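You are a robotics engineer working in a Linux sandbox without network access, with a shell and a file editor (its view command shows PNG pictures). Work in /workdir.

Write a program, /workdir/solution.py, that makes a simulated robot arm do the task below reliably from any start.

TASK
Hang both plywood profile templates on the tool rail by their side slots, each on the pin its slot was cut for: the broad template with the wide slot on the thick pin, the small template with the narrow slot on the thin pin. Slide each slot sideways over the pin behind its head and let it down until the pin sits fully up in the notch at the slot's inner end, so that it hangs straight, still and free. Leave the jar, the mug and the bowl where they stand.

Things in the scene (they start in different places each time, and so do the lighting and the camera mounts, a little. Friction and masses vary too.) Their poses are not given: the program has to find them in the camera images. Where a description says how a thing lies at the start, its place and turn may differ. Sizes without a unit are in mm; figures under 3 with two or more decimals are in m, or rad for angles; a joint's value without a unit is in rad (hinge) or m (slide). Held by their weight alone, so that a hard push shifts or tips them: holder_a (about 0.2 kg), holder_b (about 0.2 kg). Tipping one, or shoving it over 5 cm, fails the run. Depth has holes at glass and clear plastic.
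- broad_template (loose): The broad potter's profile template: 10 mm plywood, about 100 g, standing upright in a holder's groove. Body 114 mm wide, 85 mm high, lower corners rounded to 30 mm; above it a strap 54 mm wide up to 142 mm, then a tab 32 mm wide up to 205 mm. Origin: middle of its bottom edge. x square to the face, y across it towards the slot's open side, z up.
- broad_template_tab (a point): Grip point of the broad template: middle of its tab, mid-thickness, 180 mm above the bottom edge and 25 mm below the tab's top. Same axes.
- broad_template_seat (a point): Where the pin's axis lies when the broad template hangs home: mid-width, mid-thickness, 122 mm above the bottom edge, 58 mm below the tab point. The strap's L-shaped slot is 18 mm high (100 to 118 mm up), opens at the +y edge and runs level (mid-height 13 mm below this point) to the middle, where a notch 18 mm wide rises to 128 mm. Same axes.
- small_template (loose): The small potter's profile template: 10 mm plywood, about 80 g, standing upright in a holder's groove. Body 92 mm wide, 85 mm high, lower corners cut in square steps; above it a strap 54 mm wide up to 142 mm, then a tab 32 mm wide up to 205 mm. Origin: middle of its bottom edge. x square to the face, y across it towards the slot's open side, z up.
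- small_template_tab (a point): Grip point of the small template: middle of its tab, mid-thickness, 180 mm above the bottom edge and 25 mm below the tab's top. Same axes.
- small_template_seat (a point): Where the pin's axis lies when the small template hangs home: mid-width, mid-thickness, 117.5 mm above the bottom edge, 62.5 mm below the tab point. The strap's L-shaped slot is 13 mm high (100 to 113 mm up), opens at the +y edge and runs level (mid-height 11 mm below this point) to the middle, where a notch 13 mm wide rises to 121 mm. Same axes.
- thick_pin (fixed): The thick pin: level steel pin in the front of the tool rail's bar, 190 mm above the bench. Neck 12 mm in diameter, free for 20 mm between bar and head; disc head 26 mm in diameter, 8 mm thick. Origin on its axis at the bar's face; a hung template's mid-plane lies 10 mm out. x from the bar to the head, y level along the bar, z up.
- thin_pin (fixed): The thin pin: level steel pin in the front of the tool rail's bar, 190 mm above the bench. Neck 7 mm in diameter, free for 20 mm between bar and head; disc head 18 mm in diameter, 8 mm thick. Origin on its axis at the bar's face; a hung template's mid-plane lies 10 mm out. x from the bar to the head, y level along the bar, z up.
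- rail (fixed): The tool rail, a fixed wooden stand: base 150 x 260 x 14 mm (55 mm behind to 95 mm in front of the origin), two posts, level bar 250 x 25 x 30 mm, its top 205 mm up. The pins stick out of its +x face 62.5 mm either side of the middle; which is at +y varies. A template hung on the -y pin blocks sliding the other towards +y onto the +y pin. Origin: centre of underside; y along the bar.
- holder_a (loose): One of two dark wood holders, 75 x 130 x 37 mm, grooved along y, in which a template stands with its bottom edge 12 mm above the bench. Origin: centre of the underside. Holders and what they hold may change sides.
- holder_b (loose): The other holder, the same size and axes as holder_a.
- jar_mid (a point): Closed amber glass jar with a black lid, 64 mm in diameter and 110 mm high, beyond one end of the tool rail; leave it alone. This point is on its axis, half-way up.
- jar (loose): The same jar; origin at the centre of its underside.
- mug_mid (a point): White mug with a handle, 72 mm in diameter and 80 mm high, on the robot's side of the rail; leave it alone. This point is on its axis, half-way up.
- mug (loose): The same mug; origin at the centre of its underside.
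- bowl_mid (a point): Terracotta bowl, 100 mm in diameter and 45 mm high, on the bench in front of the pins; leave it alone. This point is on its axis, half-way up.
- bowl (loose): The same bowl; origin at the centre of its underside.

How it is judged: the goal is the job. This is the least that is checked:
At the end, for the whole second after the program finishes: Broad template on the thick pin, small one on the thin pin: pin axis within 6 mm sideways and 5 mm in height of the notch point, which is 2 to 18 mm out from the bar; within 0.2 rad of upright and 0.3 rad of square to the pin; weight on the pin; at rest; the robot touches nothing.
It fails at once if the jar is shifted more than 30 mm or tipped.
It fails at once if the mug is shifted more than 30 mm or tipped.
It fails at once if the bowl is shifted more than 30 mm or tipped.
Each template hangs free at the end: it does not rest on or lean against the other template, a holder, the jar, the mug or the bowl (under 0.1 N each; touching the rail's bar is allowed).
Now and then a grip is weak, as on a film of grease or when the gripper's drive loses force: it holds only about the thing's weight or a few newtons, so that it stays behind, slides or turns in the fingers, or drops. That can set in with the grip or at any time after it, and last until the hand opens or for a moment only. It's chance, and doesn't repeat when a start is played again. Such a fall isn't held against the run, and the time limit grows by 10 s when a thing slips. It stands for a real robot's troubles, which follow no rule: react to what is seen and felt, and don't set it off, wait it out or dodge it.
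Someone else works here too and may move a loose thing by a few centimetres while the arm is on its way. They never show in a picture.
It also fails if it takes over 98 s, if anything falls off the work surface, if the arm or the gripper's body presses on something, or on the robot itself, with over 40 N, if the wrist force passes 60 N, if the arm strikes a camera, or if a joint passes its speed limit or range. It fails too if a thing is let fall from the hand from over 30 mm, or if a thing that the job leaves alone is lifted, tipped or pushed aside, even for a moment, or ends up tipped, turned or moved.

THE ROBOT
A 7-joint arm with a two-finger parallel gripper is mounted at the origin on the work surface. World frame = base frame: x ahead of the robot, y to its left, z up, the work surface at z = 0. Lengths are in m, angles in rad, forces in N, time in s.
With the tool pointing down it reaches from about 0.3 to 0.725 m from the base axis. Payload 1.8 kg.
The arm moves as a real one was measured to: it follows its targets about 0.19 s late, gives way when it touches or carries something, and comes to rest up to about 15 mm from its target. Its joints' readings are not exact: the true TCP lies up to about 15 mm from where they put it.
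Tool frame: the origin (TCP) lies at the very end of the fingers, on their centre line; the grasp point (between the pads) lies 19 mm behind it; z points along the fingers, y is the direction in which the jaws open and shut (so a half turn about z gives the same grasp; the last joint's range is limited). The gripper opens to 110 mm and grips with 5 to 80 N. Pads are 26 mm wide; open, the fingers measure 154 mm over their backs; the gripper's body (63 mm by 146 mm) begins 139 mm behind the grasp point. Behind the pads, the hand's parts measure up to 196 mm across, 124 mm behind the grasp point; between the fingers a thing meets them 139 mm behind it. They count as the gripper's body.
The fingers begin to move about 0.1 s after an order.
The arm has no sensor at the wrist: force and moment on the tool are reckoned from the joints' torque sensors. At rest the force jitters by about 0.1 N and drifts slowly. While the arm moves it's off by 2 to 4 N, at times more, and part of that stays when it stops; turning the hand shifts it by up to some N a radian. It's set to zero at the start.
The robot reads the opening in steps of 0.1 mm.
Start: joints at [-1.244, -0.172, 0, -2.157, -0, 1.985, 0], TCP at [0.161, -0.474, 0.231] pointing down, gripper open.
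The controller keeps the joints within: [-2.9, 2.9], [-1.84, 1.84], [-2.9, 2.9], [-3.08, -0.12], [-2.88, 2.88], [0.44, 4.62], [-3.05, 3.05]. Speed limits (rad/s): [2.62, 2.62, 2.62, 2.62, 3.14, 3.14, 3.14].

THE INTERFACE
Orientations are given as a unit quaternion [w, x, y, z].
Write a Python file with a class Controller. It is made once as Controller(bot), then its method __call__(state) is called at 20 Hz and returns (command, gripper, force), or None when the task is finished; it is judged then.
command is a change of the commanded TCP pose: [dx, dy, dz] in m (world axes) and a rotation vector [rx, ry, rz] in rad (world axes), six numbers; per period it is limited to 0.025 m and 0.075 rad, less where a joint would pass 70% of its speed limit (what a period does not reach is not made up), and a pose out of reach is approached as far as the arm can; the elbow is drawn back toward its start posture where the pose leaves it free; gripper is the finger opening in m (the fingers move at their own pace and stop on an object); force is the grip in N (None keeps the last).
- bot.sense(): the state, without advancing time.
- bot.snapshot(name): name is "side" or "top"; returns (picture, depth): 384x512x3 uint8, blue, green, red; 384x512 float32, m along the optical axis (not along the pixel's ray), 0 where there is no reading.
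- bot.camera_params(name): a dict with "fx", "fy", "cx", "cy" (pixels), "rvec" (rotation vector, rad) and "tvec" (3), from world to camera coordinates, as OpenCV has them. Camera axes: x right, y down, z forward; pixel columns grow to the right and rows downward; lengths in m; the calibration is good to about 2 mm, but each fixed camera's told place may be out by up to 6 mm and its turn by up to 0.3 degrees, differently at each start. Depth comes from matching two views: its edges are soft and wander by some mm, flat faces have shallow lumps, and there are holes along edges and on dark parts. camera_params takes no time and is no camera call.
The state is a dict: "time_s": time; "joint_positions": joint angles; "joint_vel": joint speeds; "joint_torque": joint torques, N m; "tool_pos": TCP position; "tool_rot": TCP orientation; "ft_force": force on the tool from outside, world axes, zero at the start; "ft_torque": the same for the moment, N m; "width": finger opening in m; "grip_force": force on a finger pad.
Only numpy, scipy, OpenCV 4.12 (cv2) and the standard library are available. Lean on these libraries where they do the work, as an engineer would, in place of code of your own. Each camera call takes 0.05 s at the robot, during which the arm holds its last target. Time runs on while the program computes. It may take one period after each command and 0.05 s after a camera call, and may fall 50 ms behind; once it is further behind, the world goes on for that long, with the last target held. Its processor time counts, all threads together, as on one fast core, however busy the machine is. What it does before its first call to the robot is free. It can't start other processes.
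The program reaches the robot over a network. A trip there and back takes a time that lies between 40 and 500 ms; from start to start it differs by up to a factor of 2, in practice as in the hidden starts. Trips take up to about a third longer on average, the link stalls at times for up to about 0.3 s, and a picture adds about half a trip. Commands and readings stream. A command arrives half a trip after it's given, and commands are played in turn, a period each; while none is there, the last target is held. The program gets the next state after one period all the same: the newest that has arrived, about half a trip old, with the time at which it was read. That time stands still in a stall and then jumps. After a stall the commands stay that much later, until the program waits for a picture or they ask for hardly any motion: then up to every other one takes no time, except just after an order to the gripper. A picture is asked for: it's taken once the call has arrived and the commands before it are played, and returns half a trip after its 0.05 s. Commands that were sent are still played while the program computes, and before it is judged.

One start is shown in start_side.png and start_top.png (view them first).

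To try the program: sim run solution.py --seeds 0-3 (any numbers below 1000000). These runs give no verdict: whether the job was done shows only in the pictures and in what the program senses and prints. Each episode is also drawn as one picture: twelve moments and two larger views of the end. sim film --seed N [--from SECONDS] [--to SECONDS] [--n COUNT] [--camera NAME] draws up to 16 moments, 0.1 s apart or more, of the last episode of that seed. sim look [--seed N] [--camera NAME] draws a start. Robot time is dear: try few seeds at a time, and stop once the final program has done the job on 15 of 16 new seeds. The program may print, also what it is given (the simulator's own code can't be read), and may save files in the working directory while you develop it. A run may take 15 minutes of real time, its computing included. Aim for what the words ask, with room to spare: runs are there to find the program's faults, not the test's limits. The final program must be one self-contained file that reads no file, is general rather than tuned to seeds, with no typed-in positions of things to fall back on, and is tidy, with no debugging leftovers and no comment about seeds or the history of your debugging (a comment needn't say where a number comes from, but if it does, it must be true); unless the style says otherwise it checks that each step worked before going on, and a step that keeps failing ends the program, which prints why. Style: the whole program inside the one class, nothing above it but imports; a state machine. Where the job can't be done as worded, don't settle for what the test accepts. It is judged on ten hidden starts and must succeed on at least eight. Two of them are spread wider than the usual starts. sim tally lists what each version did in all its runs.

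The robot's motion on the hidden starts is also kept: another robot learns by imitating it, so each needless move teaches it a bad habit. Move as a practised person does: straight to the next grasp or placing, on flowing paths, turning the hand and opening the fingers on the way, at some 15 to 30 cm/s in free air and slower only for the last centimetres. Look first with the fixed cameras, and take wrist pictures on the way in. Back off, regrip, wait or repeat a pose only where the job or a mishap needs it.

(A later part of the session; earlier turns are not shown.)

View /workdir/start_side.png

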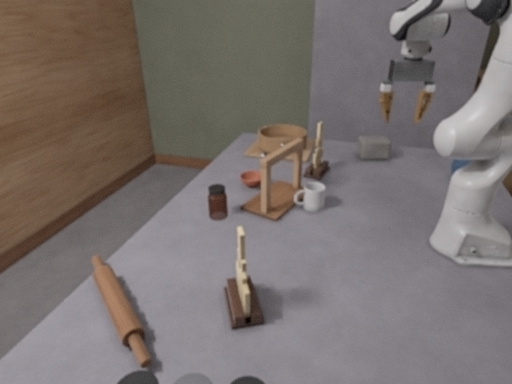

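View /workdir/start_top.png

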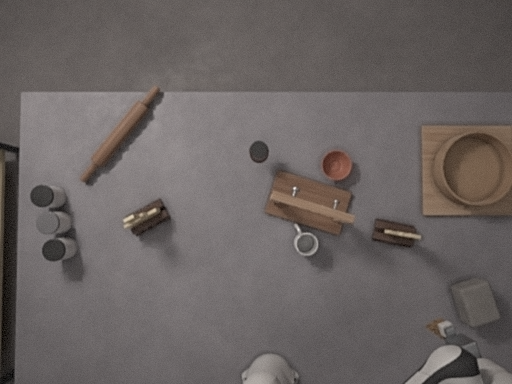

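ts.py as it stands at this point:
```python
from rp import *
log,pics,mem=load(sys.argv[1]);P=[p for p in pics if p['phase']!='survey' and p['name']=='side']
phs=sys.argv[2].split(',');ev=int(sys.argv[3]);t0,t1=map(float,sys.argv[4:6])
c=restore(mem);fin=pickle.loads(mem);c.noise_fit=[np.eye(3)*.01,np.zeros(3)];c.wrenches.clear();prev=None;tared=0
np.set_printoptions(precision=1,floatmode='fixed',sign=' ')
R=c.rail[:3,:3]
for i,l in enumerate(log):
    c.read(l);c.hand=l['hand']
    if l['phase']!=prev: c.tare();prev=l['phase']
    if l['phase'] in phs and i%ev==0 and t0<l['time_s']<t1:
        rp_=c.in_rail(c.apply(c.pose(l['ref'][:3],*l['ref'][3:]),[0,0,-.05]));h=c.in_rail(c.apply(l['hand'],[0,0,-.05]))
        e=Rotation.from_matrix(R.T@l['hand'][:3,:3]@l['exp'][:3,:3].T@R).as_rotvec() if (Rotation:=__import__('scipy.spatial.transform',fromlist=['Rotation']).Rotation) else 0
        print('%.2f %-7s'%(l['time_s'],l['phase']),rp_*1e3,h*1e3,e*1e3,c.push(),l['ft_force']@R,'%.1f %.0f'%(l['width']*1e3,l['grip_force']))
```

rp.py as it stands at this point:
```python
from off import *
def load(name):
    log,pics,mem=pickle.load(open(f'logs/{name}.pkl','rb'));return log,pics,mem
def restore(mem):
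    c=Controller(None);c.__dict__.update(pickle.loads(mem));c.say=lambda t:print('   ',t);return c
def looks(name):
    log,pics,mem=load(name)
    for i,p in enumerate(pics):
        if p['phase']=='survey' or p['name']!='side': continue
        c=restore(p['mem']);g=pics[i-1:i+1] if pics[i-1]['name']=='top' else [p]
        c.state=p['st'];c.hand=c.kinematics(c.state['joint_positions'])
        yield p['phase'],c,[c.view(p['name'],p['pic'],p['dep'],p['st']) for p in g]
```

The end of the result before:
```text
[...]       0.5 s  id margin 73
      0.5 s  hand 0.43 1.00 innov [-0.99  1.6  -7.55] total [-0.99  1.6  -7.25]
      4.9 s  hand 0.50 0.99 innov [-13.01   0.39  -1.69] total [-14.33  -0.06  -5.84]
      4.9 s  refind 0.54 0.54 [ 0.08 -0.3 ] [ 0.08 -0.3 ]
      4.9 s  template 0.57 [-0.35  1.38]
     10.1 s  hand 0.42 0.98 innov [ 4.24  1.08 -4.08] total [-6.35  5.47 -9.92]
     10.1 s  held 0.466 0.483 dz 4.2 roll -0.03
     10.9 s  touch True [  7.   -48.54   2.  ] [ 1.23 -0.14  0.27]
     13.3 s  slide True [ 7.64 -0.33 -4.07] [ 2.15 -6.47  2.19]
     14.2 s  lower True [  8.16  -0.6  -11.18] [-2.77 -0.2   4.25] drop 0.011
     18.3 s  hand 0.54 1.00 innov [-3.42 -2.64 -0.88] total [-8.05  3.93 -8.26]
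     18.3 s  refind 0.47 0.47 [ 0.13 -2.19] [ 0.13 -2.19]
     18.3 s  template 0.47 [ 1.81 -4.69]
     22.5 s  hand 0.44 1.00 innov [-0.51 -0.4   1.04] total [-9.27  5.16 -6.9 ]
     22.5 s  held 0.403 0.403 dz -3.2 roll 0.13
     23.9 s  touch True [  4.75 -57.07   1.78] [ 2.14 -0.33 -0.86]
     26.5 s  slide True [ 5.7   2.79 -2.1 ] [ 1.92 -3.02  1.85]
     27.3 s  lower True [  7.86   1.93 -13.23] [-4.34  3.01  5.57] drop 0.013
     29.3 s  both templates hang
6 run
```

```bash
cd /workdir; echo S1; python3 ts.py 996669173 grasp,carry,touch,slide,lower 3 4.6 14.2; echo S4; python3 ts.py 109064428 slide,lower 2 25 29.6;  python3 ts.py 109064428 grasp,carry 3 18.5 21; echo S5; python3 ts.py 991857777 carry,inspect,touch,slide 2 19 22.8
```

```bash
cd /workdir; cat > v.py <<'E'
from rp import *
r=[]
for n in sys.argv[1:]:
  for ph,c,V in looks(n):
    v=V[-1]
    if ph=='inspect':
        h=c.sight_hand(v);p=h@c.hold()
        r.append(np.vstack([crop(c,v,it,p[:3,3]+[0,0,.1],50,6) for it in([],[(c.part.model,p),(c.rail_model,c.rail)])]))
    if ph=='finish':
        it=[(q.model,c.rail@c.pose([.0225,q.pin_y,.19-q.slot_z-q.drop])) for q in(c.broad,c.small)]+[(c.rail_model,c.rail)]
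        r.append(np.vstack([crop(c,v,i,c.rail[:3,3]+[0.02,0,.17],50,6) for i in([],it)]))
cv2.imwrite('side.png',np.hstack([x[:,130:470] for x in r]))
E
python3 v.py 996669173 109064428
```

View /workdir/side.png

```text
S1
4.67 grasp   [-128.2 -258.6  121.0] [-129.9 -257.6  121.9] [ 27.9   5.7  12.1] [-0.5 -0.4  0.1] [-0.8  2.2 -1.1] 60.0 0
4.82 grasp   [-128.2 -258.6  121.0] [-130.2 -257.6  119.7] [ 26.3   7.6  12.4] [-0.5 -0.4  1.2] [ 0.0  1.6  1.2] 60.0 0
4.97 grasp   [-128.2 -258.6  121.0] [-129.9 -258.3  119.6] [ 23.4   8.5  12.8] [-0.6 -0.6  1.9] [-1.0 -0.5  0.8] 43.1 0
5.11 carry   [-128.2 -258.6  122.7] [-128.5 -260.2  119.8] [ 17.6   6.4  12.6] [-0.1  0.1 -1.1] [-5.3  5.1  1.4] 7.6 70
5.27 carry   [-128.2 -258.6  135.6] [-129.3 -260.1  119.5] [ 16.9   9.3  12.5] [ 0.6  0.7  2.6] [ 0.5  3.4  3.8] 7.6 70
5.41 carry   [-128.2 -258.6  153.4] [-129.1 -260.0  119.5] [ 15.5  10.6  13.4] [ 0.4  0.6  2.9] [-0.3  1.8  3.6] 7.6 70
5.57 carry   [-128.0 -258.6  173.6] [-128.7 -260.6  120.5] [ 12.6  11.2  12.6] [ 0.1  0.3 -1.0] [-0.6  1.4 -0.9] 7.6 70
5.72 carry   [-124.0 -258.1  198.9] [-127.4 -263.3  129.0] [ 6.2  9.3  4.2] [ 0.2  0.6 -3.2] [-2.1  0.2 -3.3] 7.6 70
5.87 carry   [-105.0 -255.3  212.8] [-127.5 -264.1  146.9] [  2.6  12.4 -24.1] [ 0.3  0.9 -3.6] [-1.9  1.2 -3.5] 7.6 70
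6.01 carry   [ -68.5 -249.8  224.7] [-126.3 -264.4  169.8] [ -2.7  13.9 -45.8] [ 0.4  0.6 -2.7] [-0.3  0.8 -2.9] 7.6 70
6.16 carry   [ -29.0 -243.9  237.2] [-121.3 -263.5  195.3] [ -9.2  13.8 -57.9] [-0.1  0.5 -1.4] [-3.0  0.8 -1.8] 7.6 70
6.31 carry   [  10.4 -237.9  249.6] [-104.8 -256.8  215.0] [-14.6  12.1 -70.6] [-0.5  0.5 -1.7] [-2.7 -1.0 -1.5] 7.6 42
6.46 carry   [  41.1 -231.0  259.2] [ -71.4 -243.4  230.2] [-11.1   8.9 -71.2] [-0.0  1.0 -2.9] [-0.7 -0.5 -3.1] 7.8 39
6.62 carry   [  55.0 -213.7  262.5] [ -27.0 -228.4  243.0] [ 13.5  19.0 -58.9] [-0.1  0.8 -1.6] [ 0.0  1.8 -0.3] 7.8 39
6.77 carry   [  63.1 -179.0  262.5] [  17.5 -222.5  250.1] [ 22.0  13.5 -37.7] [ 0.8  0.6 -1.7] [ 2.3  1.0  0.4] 7.8 39
6.91 carry   [  66.3 -149.1  256.7] [  42.7 -216.0  251.4] [ 17.3   2.1 -19.5] [-0.0  0.8 -2.3] [ 0.3  0.3 -1.6] 7.8 39
7.07 carry   [  65.9 -121.8  245.5] [  59.7 -201.9  252.2] [  7.0 -16.1  -4.9] [-0.6 -0.3 -1.0] [-1.7 -2.6  0.1] 7.8 39
7.22 carry   [ 65.1 -94.6 233.6] [  68.1 -173.0  252.1] [  9.3 -16.2  12.7] [-0.3  0.8 -2.8] [ 2.2  0.4 -0.9] 7.8 39
7.36 carry   [ 64.3 -67.4 221.7] [  74.7 -144.7  249.3] [ 14.3 -10.0  17.3] [-0.8  0.5 -0.2] [-1.0  0.1  0.4] 7.8 39
7.52 carry   [ 63.5 -40.2 209.9] [  79.3 -118.8  239.4] [ 18.9   2.1  17.9] [-0.3  0.4 -0.8] [ 0.2  0.7  1.3] 7.8 39
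7.67 carry   [ 62.7 -14.2 198.5] [ 80.5 -96.4 227.3] [ 15.5   8.4  17.9] [ 0.0  0.4 -2.1] [ 2.3  0.5 -0.6] 7.8 39
7.82 carry   [  62.2    2.4  191.2] [ 77.9 -71.9 216.8] [  9.2  13.5  18.6] [-0.1  0.2 -1.1] [ 0.1 -0.2 -0.7] 7.8 39
7.97 carry   [  62.0    8.0  188.8] [ 72.6 -45.2 207.0] [  3.5  18.9  19.8] [-0.0  0.6 -2.0] [ 2.5 -1.4 -1.2] 7.8 39
8.57 touch   [  46.4    8.6  188.7] [ 48.0  -2.9 192.9] [-12.4  31.6  17.8] [-0.0  0.0 -0.3] [ 0.6  0.2 -1.6] 7.8 39
8.73 touch   [  35.0    8.5  188.7] [ 47.0  -3.8 193.2] [-13.4  31.0  16.0] [-0.0 -0.1  0.0] [ 0.8  1.3 -1.1] 7.8 39
8.88 touch   [  31.3    8.5  188.7] [ 44.9  -3.1 191.9] [-12.0  30.1  14.2] [ 0.3 -0.3  0.9] [ 1.2  1.2 -0.0] 7.8 39
9.03 touch   [  27.5    8.5  188.7] [ 34.5  -1.4 189.8] [-10.5  31.8   7.6] [ 0.3  0.1 -0.9] [ 1.8  1.6 -1.5] 7.8 39
9.18 touch   [  23.8    8.5  188.7] [  24.3    0.8  189.9] [-11.6  33.1   3.4] [-0.2 -0.3  0.6] [ 1.6  0.4 -1.1] 7.8 39
9.33 slide   [  24.1    9.0  188.7] [  21.0    3.6  190.9] [-15.0  23.9   3.4] [ 1.8 -0.1 -0.6] [ 3.0  1.7 -0.9] 7.8 39
9.48 slide   [  24.1   13.8  188.7] [  21.1    5.7  191.2] [-18.1  14.2   4.6] [ 2.9 -0.7  0.1] [ 4.7 -2.0 -1.5] 7.8 39
9.63 slide   [  24.1   18.6  188.7] [  21.0    6.9  191.3] [-20.4   7.2   4.8] [ 3.5 -1.0  1.0] [ 3.9  0.4  0.2] 7.8 39
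9.78 slide   [  24.1   23.4  188.7] [  21.1    8.6  191.2] [-21.1   5.0   6.7] [ 3.1 -1.3  1.9] [ 1.5 -0.5 -0.1] 7.8 39
9.93 slide   [  24.1   28.2  188.7] [  21.2   13.0  190.3] [-20.3   5.6  12.7] [ 3.1 -0.7 -0.0] [ 2.7 -0.6 -1.3] 7.8 39
10.08 slide   [  24.1   33.0  188.7] [  21.4   18.4  189.3] [-19.5   7.3  16.8] [ 2.7 -0.9  1.3] [ 4.9 -1.2 -0.1] 7.8 39
10.23 slide   [  24.1   37.8  188.7] [  21.6   23.7  188.3] [-19.1   9.2  18.1] [ 2.6 -0.5  0.0] [ 3.0 -0.6 -2.1] 7.8 39
10.38 slide   [  24.1   42.6  188.7] [  21.7   28.7  187.6] [-18.9  10.8  18.4] [ 2.2 -0.7  0.8] [ 2.8  0.4  0.0] 7.8 39
10.53 slide   [  24.1   47.4  188.7] [  21.8   33.5  187.2] [-18.8  12.1  18.4] [ 2.1 -0.6  0.7] [ 2.6  2.1 -1.6] 7.8 39
10.68 slide   [  24.1   52.2  188.7] [  21.9   38.3  187.1] [-18.8  13.0  18.5] [ 1.7 -0.4  0.1] [ 2.2 -0.6 -1.4] 7.8 39
10.83 slide   [  24.1   57.0  188.7] [  22.1   43.2  187.0] [-18.9  13.7  18.6] [ 1.4 -0.5  0.8] [ 4.3  0.7 -0.9] 7.8 39
10.98 slide   [  24.1   60.0  188.7] [  22.3   48.0  187.1] [-19.1  14.2  18.6] [ 1.1 -0.1 -0.3] [ 2.5  0.7 -0.8] 7.8 39
11.13 slide   [  24.1   63.0  188.7] [  22.4   52.9  187.3] [-19.2  14.6  18.7] [ 0.8  0.2 -0.7] [ 1.7 -0.4 -3.3] 7.8 39
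11.28 slide   [  24.1   66.0  188.7] [  22.6   57.3  187.5] [-19.3  14.8  18.9] [ 0.3 -0.1  0.4] [ 0.9 -2.0 -1.8] 7.8 39
11.43 slide   [  24.1   69.0  188.7] [  22.7   60.4  187.7] [-19.5  14.9  18.9] [ 0.1 -0.0  0.5] [ 1.3 -0.5 -1.5] 7.8 39
11.58 slide   [  24.1   72.0  188.7] [  22.8   63.2  187.8] [-19.4  14.9  18.7] [-0.1  0.1  0.2] [ 2.9  0.5 -1.6] 7.8 39
11.73 slide   [  24.1   75.0  188.7] [  22.9   66.0  187.9] [-19.4  15.1  18.6] [-0.3  0.1 -1.1] [ 1.7 -0.4 -3.3] 7.8 39
11.88 slide   [  24.1   78.0  188.7] [  23.0   67.8  188.1] [-19.8  15.1  17.8] [-0.5 -0.8 -0.3] [ 1.1 -1.8 -2.2] 7.6 39
12.03 slide   [  24.1   81.0  188.7] [  23.1   69.8  188.2] [-20.0  15.2  17.5] [-0.8 -1.1  0.5] [ 1.2 -2.1 -1.3] 7.6 39
12.18 slide   [  24.1   84.0  188.7] [  23.3   72.8  188.3] [-20.2  15.2  17.4] [-0.7 -0.9 -0.1] [ 1.1 -1.0 -2.1] 7.6 39
12.33 slide   [  24.1   87.0  188.7] [  23.7   75.8  188.6] [-20.4  15.0  17.5] [-0.9 -1.4  1.5] [ 0.9 -1.6 -0.1] 7.6 39
12.47 slide   [  24.1   90.0  188.7] [  23.9   78.4  188.8] [-20.6  14.9  17.3] [-1.0 -1.7  2.4] [ 1.0  0.1  0.7] 7.6 39
12.63 slide   [  24.1   93.0  188.7] [  24.0   81.3  188.6] [-20.7  15.4  17.4] [-0.4 -1.6  0.7] [ 0.7  1.2  0.4] 7.6 39
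12.78 slide   [  24.1   96.0  188.7] [  23.9   83.7  188.0] [-20.6  16.6  17.4] [-0.5 -1.6 -0.0] [-0.4 -0.1 -1.8] 7.6 39
12.93 lower   [  25.6   86.8  179.4] [  23.7   85.2  187.7] [-20.7  17.4  16.9] [ 1.2 -2.0 -1.8] [ 2.8 -2.1 -2.6] 6.6 70
13.08 lower   [  26.1   83.8  173.5] [  23.7   85.4  187.6] [-20.9  17.5  15.9] [ 1.3 -2.8 -1.8] [ 2.9 -3.3 -2.9] 6.6 70
13.23 lower   [  26.1   83.8  169.3] [  23.3   84.6  187.1] [-21.2  18.1  14.2] [ 0.1 -0.4  1.2] [ 1.0  0.1  0.7] 6.6 70
13.38 lower   [  26.1   83.8  165.1] [  22.9   83.1  183.1] [-20.0  16.8  10.0] [ 0.9  1.2  1.5] [ 2.0 -1.1  0.9] 6.6 70
13.53 lower   [  26.1   83.8  160.9] [  23.1   82.5  178.6] [-20.6  14.3   8.9] [ 0.9 -0.2  1.3] [ 2.6 -1.3  0.2] 6.6 70
13.68 lower   [  26.1   83.8  156.7] [  23.2   81.9  175.4] [-21.2  12.5   8.1] [ 0.6 -1.0  1.3] [ 1.8 -0.7  0.9] 6.6 70
13.82 lower   [  26.1   83.8  152.5] [  23.2   81.5  172.7] [-21.7  11.0   7.4] [ 0.6 -1.4 -0.2] [ 3.1 -1.1 -0.4] 6.6 70
S4
25.07 slide   [ 24.0 -73.2 190.1] [ 21.2 -87.4 190.3] [  8.4   3.1  11.2] [ 2.2 -1.7 -0.7] [ 3.6  2.3 -1.6] 8.6 26
25.18 slide   [ 24.0 -70.0 190.1] [ 21.3 -83.7 190.1] [ 10.1   3.4  11.2] [ 2.1 -1.7 -1.2] [ 3.1  3.1 -1.5] 8.6 26
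25.28 slide   [ 24.0 -66.8 190.1] [ 21.3 -80.2 190.0] [ 11.6   3.6  11.1] [ 1.6 -1.9 -0.8] [ 1.1  1.5 -1.9] 8.6 26
25.38 slide   [ 24.0 -64.8 190.1] [ 21.4 -76.8 189.9] [ 13.1   3.9  11.0] [ 1.7 -2.0 -1.4] [ 1.8  1.0 -0.4] 8.6 26
25.48 slide   [ 24.0 -62.8 190.1] [ 21.5 -73.4 189.8] [ 14.4   4.0  10.8] [ 1.5 -1.8 -1.3] [ 2.9  1.7 -2.3] 8.6 26
25.58 slide   [ 24.0 -60.8 190.1] [ 21.6 -69.9 189.8] [ 15.5   4.0  10.7] [ 1.3 -1.6 -1.1] [ 1.7  4.0 -1.0] 8.6 26
25.68 slide   [ 24.0 -58.8 190.1] [ 21.7 -66.4 189.7] [ 16.4   4.1  10.7] [ 1.2 -1.3 -0.9] [ 3.9  4.3 -0.2] 8.6 26
25.78 slide   [ 24.0 -56.8 190.1] [ 21.8 -63.3 189.8] [ 17.3   4.1  10.8] [ 0.9 -1.4 -0.5] [ 1.5  2.5 -0.2] 8.6 26
25.88 slide   [ 24.0 -54.8 190.1] [ 21.8 -60.8 189.8] [ 17.9   4.1  10.8] [ 0.6 -1.0  0.1] [ 2.1  3.1 -0.1] 8.6 26
25.98 slide   [ 24.0 -52.8 190.1] [ 21.9 -59.0 189.7] [ 18.5   4.1  10.5] [ 0.6 -1.5  0.0] [ 1.5  3.3 -0.6] 8.6 26
26.08 slide   [ 24.0 -50.8 190.1] [ 21.9 -57.4 189.7] [ 18.9   4.2  10.1] [ 0.5 -1.7 -0.2] [ 2.4  3.4 -0.3] 8.6 26
26.18 slide   [ 24.0 -48.8 190.1] [ 21.9 -55.7 189.7] [ 19.4   4.3   9.8] [ 1.0 -2.1 -1.3] [ 3.8  1.7 -1.7] 8.6 26
26.28 slide   [ 24.0 -46.8 190.1] [ 21.9 -53.7 189.7] [ 19.9   4.3   9.7] [ 1.0 -2.5 -1.8] [ 2.5  1.9 -2.4] 8.6 26
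26.38 slide   [ 24.0 -44.8 190.1] [ 21.9 -51.5 189.7] [ 20.5   4.3   9.7] [ 0.7 -2.4 -1.9] [-0.5  1.4 -3.1] 8.6 26
26.48 slide   [ 24.0 -42.8 190.1] [ 21.9 -49.4 189.8] [ 21.0   4.3   9.7] [ 0.6 -2.1 -0.7] [-0.1  0.8 -1.6] 8.6 26
26.58 slide   [ 24.0 -40.8 190.1] [ 21.9 -47.3 189.7] [ 21.4   4.4   9.6] [ 0.7 -2.1 -0.3] [ 2.4  1.5 -0.1] 8.6 26
26.68 slide   [ 24.0 -38.8 190.1] [ 21.9 -45.4 189.7] [ 21.8   4.5   9.5] [ 0.8 -2.1 -0.3] [-0.1  2.4 -1.5] 8.6 26
26.78 slide   [ 24.0 -36.8 190.1] [ 21.9 -43.3 189.7] [ 22.3   4.5   9.4] [ 1.0 -1.9  0.2] [ 1.5  2.2 -0.2] 8.6 26
26.88 slide   [ 24.0 -34.8 190.1] [ 21.9 -42.5 189.7] [ 20.5   4.5   9.1] [ 1.6 -3.8  0.2] [ 1.1  1.8 -0.9] 7.1 70
26.98 lower   [ 24.5 -36.2 187.1] [ 21.9 -42.4 189.7] [ 19.1   4.4   8.5] [ 0.2 -0.5 -0.1] [ 1.1  1.0 -1.1] 7.1 70
27.08 lower   [ 25.5 -41.0 181.1] [ 21.9 -42.2 189.7] [ 17.2   4.4   8.0] [-0.0 -0.8  0.7] [ 1.5  1.1  0.3] 7.1 70
27.18 lower   [ 26.0 -43.4 176.7] [ 21.9 -42.0 189.7] [ 14.9   4.4   7.7] [ 0.1 -1.4  1.1] [ 2.7  0.9  0.9] 7.1 70
27.28 lower   [ 26.0 -43.4 173.9] [ 22.0 -41.8 189.7] [ 11.7   4.3   7.4] [-0.2 -2.0  2.0] [ 2.6 -0.3  1.3] 7.1 70
27.38 lower   [ 25.9 -43.3 174.0] [ 22.1 -41.9 189.6] [ 10.5   4.2   7.3] [-1.3 -1.1  3.6] [ 2.2  0.8  3.9] 7.1 70
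27.48 lower   [ 25.4 -43.1 178.4] [ 22.2 -42.2 188.3] [ 10.2   5.2   7.1] [-1.9 -1.5  2.6] [ 0.2 -1.0  0.9] 7.1 70
27.58 lower   [ 24.8 -42.8 182.9] [ 22.4 -42.9 185.1] [ 10.0   8.1   6.0] [-2.5 -1.4  2.2] [ 0.0 -0.2  1.8] 7.1 70
27.68 lower   [ 24.3 -42.5 187.4] [ 22.9 -43.7 181.3] [  9.0  10.7   5.5] [-2.5 -2.0  2.1] [ 2.1 -0.8  2.4] 7.1 70
27.78 lower   [ 24.0 -42.4 189.7] [ 23.2 -44.3 178.6] [  7.6  12.8   5.7] [-2.0 -2.9  0.4] [-0.2 -0.7  0.4] 7.1 70
27.88 slide   [ 24.0 -39.5 190.1] [ 23.1 -44.5 178.3] [  7.0  13.2   5.9] [ 0.1  0.0 -0.6] [ 0.4 -0.9  0.2] 7.1 70
27.98 slide   [ 24.0 -37.5 190.1] [ 23.1 -44.5 178.3] [  7.0  13.1   5.8] [-0.4  0.1 -0.5] [-0.2 -1.1 -0.2] 7.1 70
28.08 slide   [ 24.0 -35.5 190.1] [ 23.6 -44.6 178.9] [  7.0  12.0   5.9] [-0.7  0.1 -2.0] [-1.8 -1.4 -1.6] 7.1 70
28.18 slide   [ 24.0 -33.5 190.1] [ 24.9 -44.3 180.4] [ 7.1  9.0  6.1] [-0.3  0.9 -3.0] [ 1.2 -1.0 -2.2] 7.1 70
28.28 slide   [ 24.0 -31.5 190.1] [ 26.2 -43.6 181.8] [ 7.3  6.0  6.7] [-0.2 -0.7 -3.0] [ 1.4 -1.1 -2.0] 7.1 70
28.38 slide   [ 24.0 -29.5 190.1] [ 26.9 -43.3 182.7] [ 6.8  4.2  6.4] [-0.8 -1.0 -1.1] [ 1.0 -3.1  0.7] 7.1 70
28.48 slide   [ 24.0 -27.5 190.1] [ 27.4 -43.0 183.2] [ 5.3  3.2  6.1] [-0.6 -1.9 -1.8] [ 1.9 -4.3 -1.3] 7.1 70
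28.58 lower   [ 24.7 -32.9 183.1] [ 27.8 -42.7 183.7] [ 3.0  2.1  5.8] [-0.2 -0.8  0.3] [-0.1 -4.5  0.3] 7.1 70
28.68 lower   [ 25.4 -38.4 176.1] [ 28.3 -42.3 184.4] [ 0.4  0.9  5.6] [-0.2 -1.3  0.3] [ 0.4 -3.5 -0.7] 7.1 70
28.78 lower   [ 26.0 -43.8 169.1] [ 28.7 -42.0 185.1] [-2.2  0.0  5.5] [ 0.1 -2.0 -0.3] [ 0.2 -2.3 -1.8] 7.1 70
28.88 lower   [ 26.0 -43.8 166.3] [ 28.9 -41.8 185.6] [-4.3 -0.5  5.4] [-0.0 -2.4  0.7] [-0.5 -4.2  0.3] 7.1 70
28.98 lower   [ 26.0 -43.8 163.5] [ 28.9 -41.8 185.6] [-4.4 -0.5  5.4] [-0.3 -1.3  2.1] [-1.5 -3.3  0.9] 7.1 70
29.08 lower   [ 26.0 -43.8 160.7] [ 28.6 -42.4 185.2] [-4.5  0.3  4.5] [ 0.7  0.7  2.8] [ 0.4  1.6  1.1] 7.1 70
29.18 lower   [ 26.0 -43.8 157.9] [ 27.1 -43.3 182.4] [-4.6  3.9  3.2] [ 1.0  1.8  1.6] [ 0.4 -1.7  0.2] 7.1 70
29.28 lower   [ 26.0 -43.8 155.1] [ 25.8 -43.9 178.3] [-4.6  6.9  2.4] [ 1.2 -0.2  1.5] [ 1.7 -2.4  0.8] 7.1 70
29.38 lower   [ 26.0 -43.8 152.3] [ 25.1 -44.7 174.9] [-4.8  7.9  1.3] [-0.2  1.1  6.6] [-0.3  0.5  9.9] 7.1 70
29.48 lower   [ 26.0 -43.8 149.5] [ 25.3 -44.6 174.9] [-4.8  7.4  1.4] [-1.7  0.5  7.6] [-1.4 -0.6  6.3] 7.1 70
18.57 grasp   [-187.2  327.7  121.0] [-191.1  330.4  120.7] [-14.1  18.2  14.1] [-0.3  0.0  0.3] [ 0.6  0.5  0.1] 60.0 0
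18.72 grasp   [-187.2  327.7  121.0] [-190.2  330.2  120.6] [-14.1  16.6  13.3] [-0.3 -0.1  1.0] [-0.3  1.4 -0.3] 60.0 0
18.87 grasp   [-187.2  327.7  121.0] [-189.2  329.5  120.6] [-14.6  15.5  11.6] [-0.6  0.3  2.0] [ 0.6  1.8  1.5] 53.1 0
19.02 carry   [-187.2  327.7  122.7] [-187.1  329.4  120.7] [-12.9  12.0   9.4] [ 1.6  0.0 -0.7] [ 5.9  2.9 -0.7] 7.8 70
19.17 carry   [-187.2  327.7  135.8] [-186.4  328.7  120.5] [-13.5  11.7   7.9] [-0.8 -0.0  0.1] [ 1.3  2.5  1.6] 7.8 70
19.32 carry   [-187.2  327.7  153.8] [-186.0  328.3  120.5] [-14.1  11.1   7.3] [-1.0  0.2 -0.3] [ 1.2  2.6  0.6] 8.6 26
19.47 carry   [-187.0  327.7  174.2] [-185.3  328.2  121.0] [-14.2   9.9   7.5] [-0.8 -0.1 -1.7] [ 1.5  2.3 -0.5] 8.8 26
19.62 carry   [-183.0  326.2  198.9] [-182.4  329.4  126.8] [-12.2   6.2  11.7] [-1.0 -0.5 -3.7] [ 1.6  2.5 -3.1] 8.8 26
19.77 carry   [-164.9  319.0  211.0] [-180.6  329.6  142.5] [-13.2   5.2  30.3] [-1.3 -0.4 -2.3] [ 0.5  2.7 -1.1] 8.8 26
19.92 carry   [-130.0  304.9  219.8] [-178.9  329.7  165.6] [-12.9   2.1  44.6] [-0.8 -0.1 -2.3] [ 0.5  3.3 -1.4] 8.8 26
20.07 carry   [-91.9 289.6 229.0] [-174.7  328.1  191.2] [-10.8  -2.4  52.9] [-0.8 -0.2 -1.8] [-0.5  2.9  0.1] 8.8 26
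20.22 carry   [-53.8 274.3 238.2] [-161.2  319.9  209.3] [-8.1 -7.2 64.0] [-1.6  0.3 -0.1] [ 0.9  4.3 -0.3] 8.8 26
20.36 carry   [-15.7 258.9 247.4] [-137.0  304.3  221.2] [-7.9 -8.8 70.0] [-0.9 -0.2 -2.5] [-0.7  2.3 -2.9] 8.8 26
20.52 carry   [  22.0  243.5  256.5] [-99.9 283.3 232.1] [-9.7 -9.9 64.2] [-1.5  0.0 -1.4] [-0.5  1.6 -1.2] 8.8 26
20.67 carry   [  47.9  227.7  262.4] [-62.1 263.8 240.6] [-15.2  -8.5  62.4] [-1.7  0.3 -1.3] [-0.5  1.8 -0.8] 8.8 26
20.82 carry   [  58.9  198.9  263.7] [-25.9 247.3 248.3] [-28.1  14.5  56.5] [-2.2  0.9 -0.0] [-0.7  3.3  1.1] 8.8 26
20.97 carry   [  66.1  158.2  262.9] [  14.5  236.1  253.4] [-29.1  17.5  35.1] [-1.7  0.3 -2.1] [ 1.3  1.8 -1.0] 8.8 26
S5
19.10 carry   [ -32.0 -301.9  122.7] [ -28.4 -301.6  118.7] [10.2 20.2 -8.5] [-0.3 -0.4 -0.2] [ 3.0 -5.0 -0.8] 7.6 70
19.20 carry   [ -32.0 -301.9  130.0] [ -29.6 -301.1  118.9] [11.5 20.5 -8.9] [-0.4 -0.2 -0.5] [ 1.1 -3.9  1.0] 7.6 70
19.30 carry   [ -32.0 -301.9  141.6] [ -30.6 -300.6  119.2] [12.6 20.7 -9.1] [ 0.4  0.8 -0.6] [ 3.6 -4.7  0.2] 7.6 70
19.40 carry   [ -32.0 -301.9  153.5] [ -31.1 -300.3  119.9] [13.3 20.1 -9.3] [ 0.8  1.2 -0.8] [ 4.2 -4.8 -0.5] 7.6 70
19.50 carry   [ -31.9 -301.8  165.9] [ -30.4 -300.6  122.5] [12.5 16.1 -9.1] [ 0.2 -0.1 -1.2] [ 4.1 -6.2 -1.9] 7.6 70
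19.60 carry   [ -31.5 -301.5  182.7] [ -29.0 -301.2  128.2] [10.1  8.3 -7.4] [ 0.8  0.6 -1.5] [ 3.5 -5.2 -2.7] 7.6 70
19.70 carry   [ -28.7 -299.1  200.0] [ -29.8 -301.2  137.2] [ 9.0  4.3 -2.0] [ 0.5  0.9 -1.3] [ 4.5 -3.9 -0.4] 7.6 70
19.80 carry   [ -20.3 -292.0  212.3] [ -30.7 -301.1  149.6] [  7.9   2.4  11.9] [-0.0  0.1 -1.3] [ 2.4 -5.2 -1.5] 7.6 70
19.90 carry   [  -4.8 -278.8  223.9] [ -31.8 -301.5  164.5] [  6.0   2.2  28.4] [ 0.6  0.9 -1.2] [ 3.6 -4.4 -0.5] 7.6 70
20.00 carry   [  14.2 -262.8  236.6] [ -32.1 -301.6  181.7] [  3.5   2.4  33.7] [ 0.8  0.9 -0.6] [ 4.0 -5.0 -1.8] 7.6 70
20.10 carry   [  33.1 -246.7  249.1] [ -29.6 -299.6  199.1] [  0.4   0.9  37.4] [-0.6 -0.3  0.5] [ 2.8 -5.9 -1.9] 7.6 70
20.20 carry   [  47.4 -231.3  258.1] [ -23.2 -292.5  215.0] [-1.8 -1.6 40.7] [-0.9 -1.1  0.4] [ 1.2 -7.3 -2.2] 7.6 70
20.30 carry   [  55.5 -212.5  261.4] [ -12.1 -279.2  230.1] [-3.7 -2.6 41.3] [-1.1 -0.8  0.6] [ 1.4 -6.7 -0.6] 7.6 70
20.40 carry   [  61.3 -187.6  261.6] [   4.2 -261.5  244.1] [-4.9 -3.1 36.6] [-0.2 -0.2  0.0] [ 1.3 -6.4  0.1] 7.6 70
20.50 carry   [  64.9 -167.7  258.7] [  22.9 -242.6  255.0] [-5.3 -5.3 25.0] [ 1.1  0.9  0.0] [ 2.4 -5.4 -0.2] 7.6 70
20.60 carry   [  65.8 -153.8  249.1] [  39.7 -223.9  260.1] [-4.5 -9.7 15.4] [ 0.8  0.1  0.1] [ 1.4 -7.5  0.8] 7.6 70
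20.70 carry   [  65.0 -142.1  233.8] [  52.4 -203.3  259.5] [ -1.3 -11.6  11.8] [ 2.0  0.5 -0.1] [ 3.6 -7.4  1.6] 7.6 70
20.80 carry   [  63.9 -131.0  217.6] [  61.5 -180.9  255.5] [  3.4 -11.0  12.5] [ 0.6  0.2 -0.8] [ 0.4 -6.2  0.2] 7.6 70
20.90 carry   [  63.0 -122.0  204.2] [  65.4 -160.2  248.8] [ 8.8 -3.5 14.7] [ 2.3  1.9 -0.9] [ 2.5 -3.0 -0.8] 7.6 70
21.00 carry   [  62.3 -115.9  195.3] [  67.9 -144.8  239.7] [ 12.4   2.8  15.8] [ 1.4  1.8 -0.5] [ 3.4 -4.5  0.0] 7.6 70
21.10 carry   [  62.0 -113.0  190.9] [  71.3 -134.1  226.0] [ 14.3   3.0  15.4] [ 1.8  1.9  0.4] [ 2.1 -3.0  2.7] 7.6 70
21.19 inspect [  62.0 -112.5  190.3] [  73.5 -126.2  210.2] [ 15.9   4.1  14.6] [-0.7 -0.8 -0.6] [ 0.8 -6.4 -0.0] 7.6 70
21.30 inspect [  62.0 -112.5  190.3] [  73.8 -118.5  191.9] [ 17.6   8.2  14.3] [-0.2 -0.4 -1.6] [ 2.4 -5.6 -1.6] 7.6 70
21.67 touch   [  53.6 -112.7  191.2] [  66.3 -111.3  176.2] [ 18.1  14.0  14.4] [ 0.4  0.4  0.1] [ 3.0 -5.3 -1.2] 7.6 70
21.77 touch   [  44.3 -112.9  191.2] [  64.7 -111.1  179.1] [ 17.6  12.3  14.4] [-0.1  0.1  1.1] [ 1.2 -4.5 -0.7] 7.6 70
21.87 touch   [  35.0 -113.1  191.1] [  63.6 -110.9  180.9] [ 17.5  10.8  14.4] [ 0.7  0.4  1.0] [ 3.5 -5.0 -1.8] 7.6 70
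21.97 slide   [  37.6 -110.8  191.1] [  61.5 -110.7  181.3] [ 17.4   9.9  14.4] [ 0.6  0.1 -0.1] [ 4.1 -5.5  0.3] 6.8 52
22.07 slide   [  45.2 -106.3  191.1] [  56.4 -110.4  181.4] [ 17.3  10.7  14.0] [ 0.1 -0.0 -0.6] [ 3.0 -4.0 -0.1] 9.2 8
22.17 slide   [  52.9 -101.7  191.1] [  49.1 -110.5  182.6] [ 16.8  12.3  12.7] [ 0.3  0.3 -0.6] [ 3.9 -4.1 -2.2] 9.4 8
22.27 slide   [ 60.6 -97.2 191.1] [  42.2 -110.5  185.4] [ 16.4  13.8  11.7] [-0.8 -0.1  0.1] [ 1.4 -4.7 -0.3] 9.4 8
22.37 slide   [ 64.5 -93.3 191.1] [  41.5 -109.8  189.0] [ 15.9   9.7  12.1] [-0.7 -0.2  0.9] [ 3.3 -5.7  1.9] 9.4 8
22.47 slide   [ 64.5 -90.1 191.1] [  42.5 -107.2  190.4] [ 16.0   7.4  11.9] [-1.7 -1.1  0.1] [ 1.0 -6.9 -1.2] 9.4 8
22.57 slide   [ 64.5 -86.9 191.1] [  45.4 -102.5  191.8] [ 16.4   3.5  12.1] [-2.3 -1.4 -0.3] [ 0.8 -6.7 -1.6] 9.4 8
22.67 slide   [ 64.5 -83.7 191.1] [ 51.4 -96.8 193.5] [16.7 -3.4 12.6] [-0.7 -0.1 -0.1] [ 2.1 -4.4  0.1] 9.4 8
22.76 slide   [ 64.5 -80.5 191.1] [ 55.6 -92.1 193.8] [17.2 -7.1 13.1] [-0.6 -0.3 -0.4] [ 2.1 -4.9  0.1] 9.4 8
numpy/_core/fromnumeric.py:3860: RuntimeWarning: Mean of empty slice.
  return _methods._mean(a, axis=axis, dtype=dtype,
numpy/_core/_methods.py:144: RuntimeWarning: invalid value encountered in scalar divide
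  ret = ret.dtype.type(ret / rcount)
numpy/_core/fromnumeric.py:3860: RuntimeWarning: Mean of empty slice.
  return _methods._mean(a, axis=axis, dtype=dtype,
numpy/_core/_methods.py:144: RuntimeWarning: invalid value encountered in scalar divide
  ret = ret.dtype.type(ret / rcount)
numpy/_core/fromnumeric.py:3860: RuntimeWarning: Mean of empty slice.
  return _methods._mean(a, axis=axis, dtype=dtype,
numpy/_core/_methods.py:144: RuntimeWarning: invalid value encountered in scalar divide
  ret = ret.dtype.type(ret / rcount)
numpy/_core/fromnumeric.py:3860: RuntimeWarning: Mean of empty slice.
  return _methods._mean(a, axis=axis, dtype=dtype,
numpy/_core/_methods.py:144: RuntimeWarning: invalid value encountered in scalar divide
  ret = ret.dtype.type(ret / rcount)
```

```text
    hand 0.41 1.00 innov [-1.03  1.52 -0.11] total [-5.81  3.55 -9.24]
    hand 0.40 1.00 innov [-4.42 -0.49  0.17] total [-10.89   3.49  -8.89]
    hand 0.46 1.00 innov [1.33 2.21 1.39] total [-3.48  4.42 -8.98]
    hand 0.47 1.00 innov [ 0.22 -2.91  1.28] total [-4.53  2.67 -9.7 ]
```

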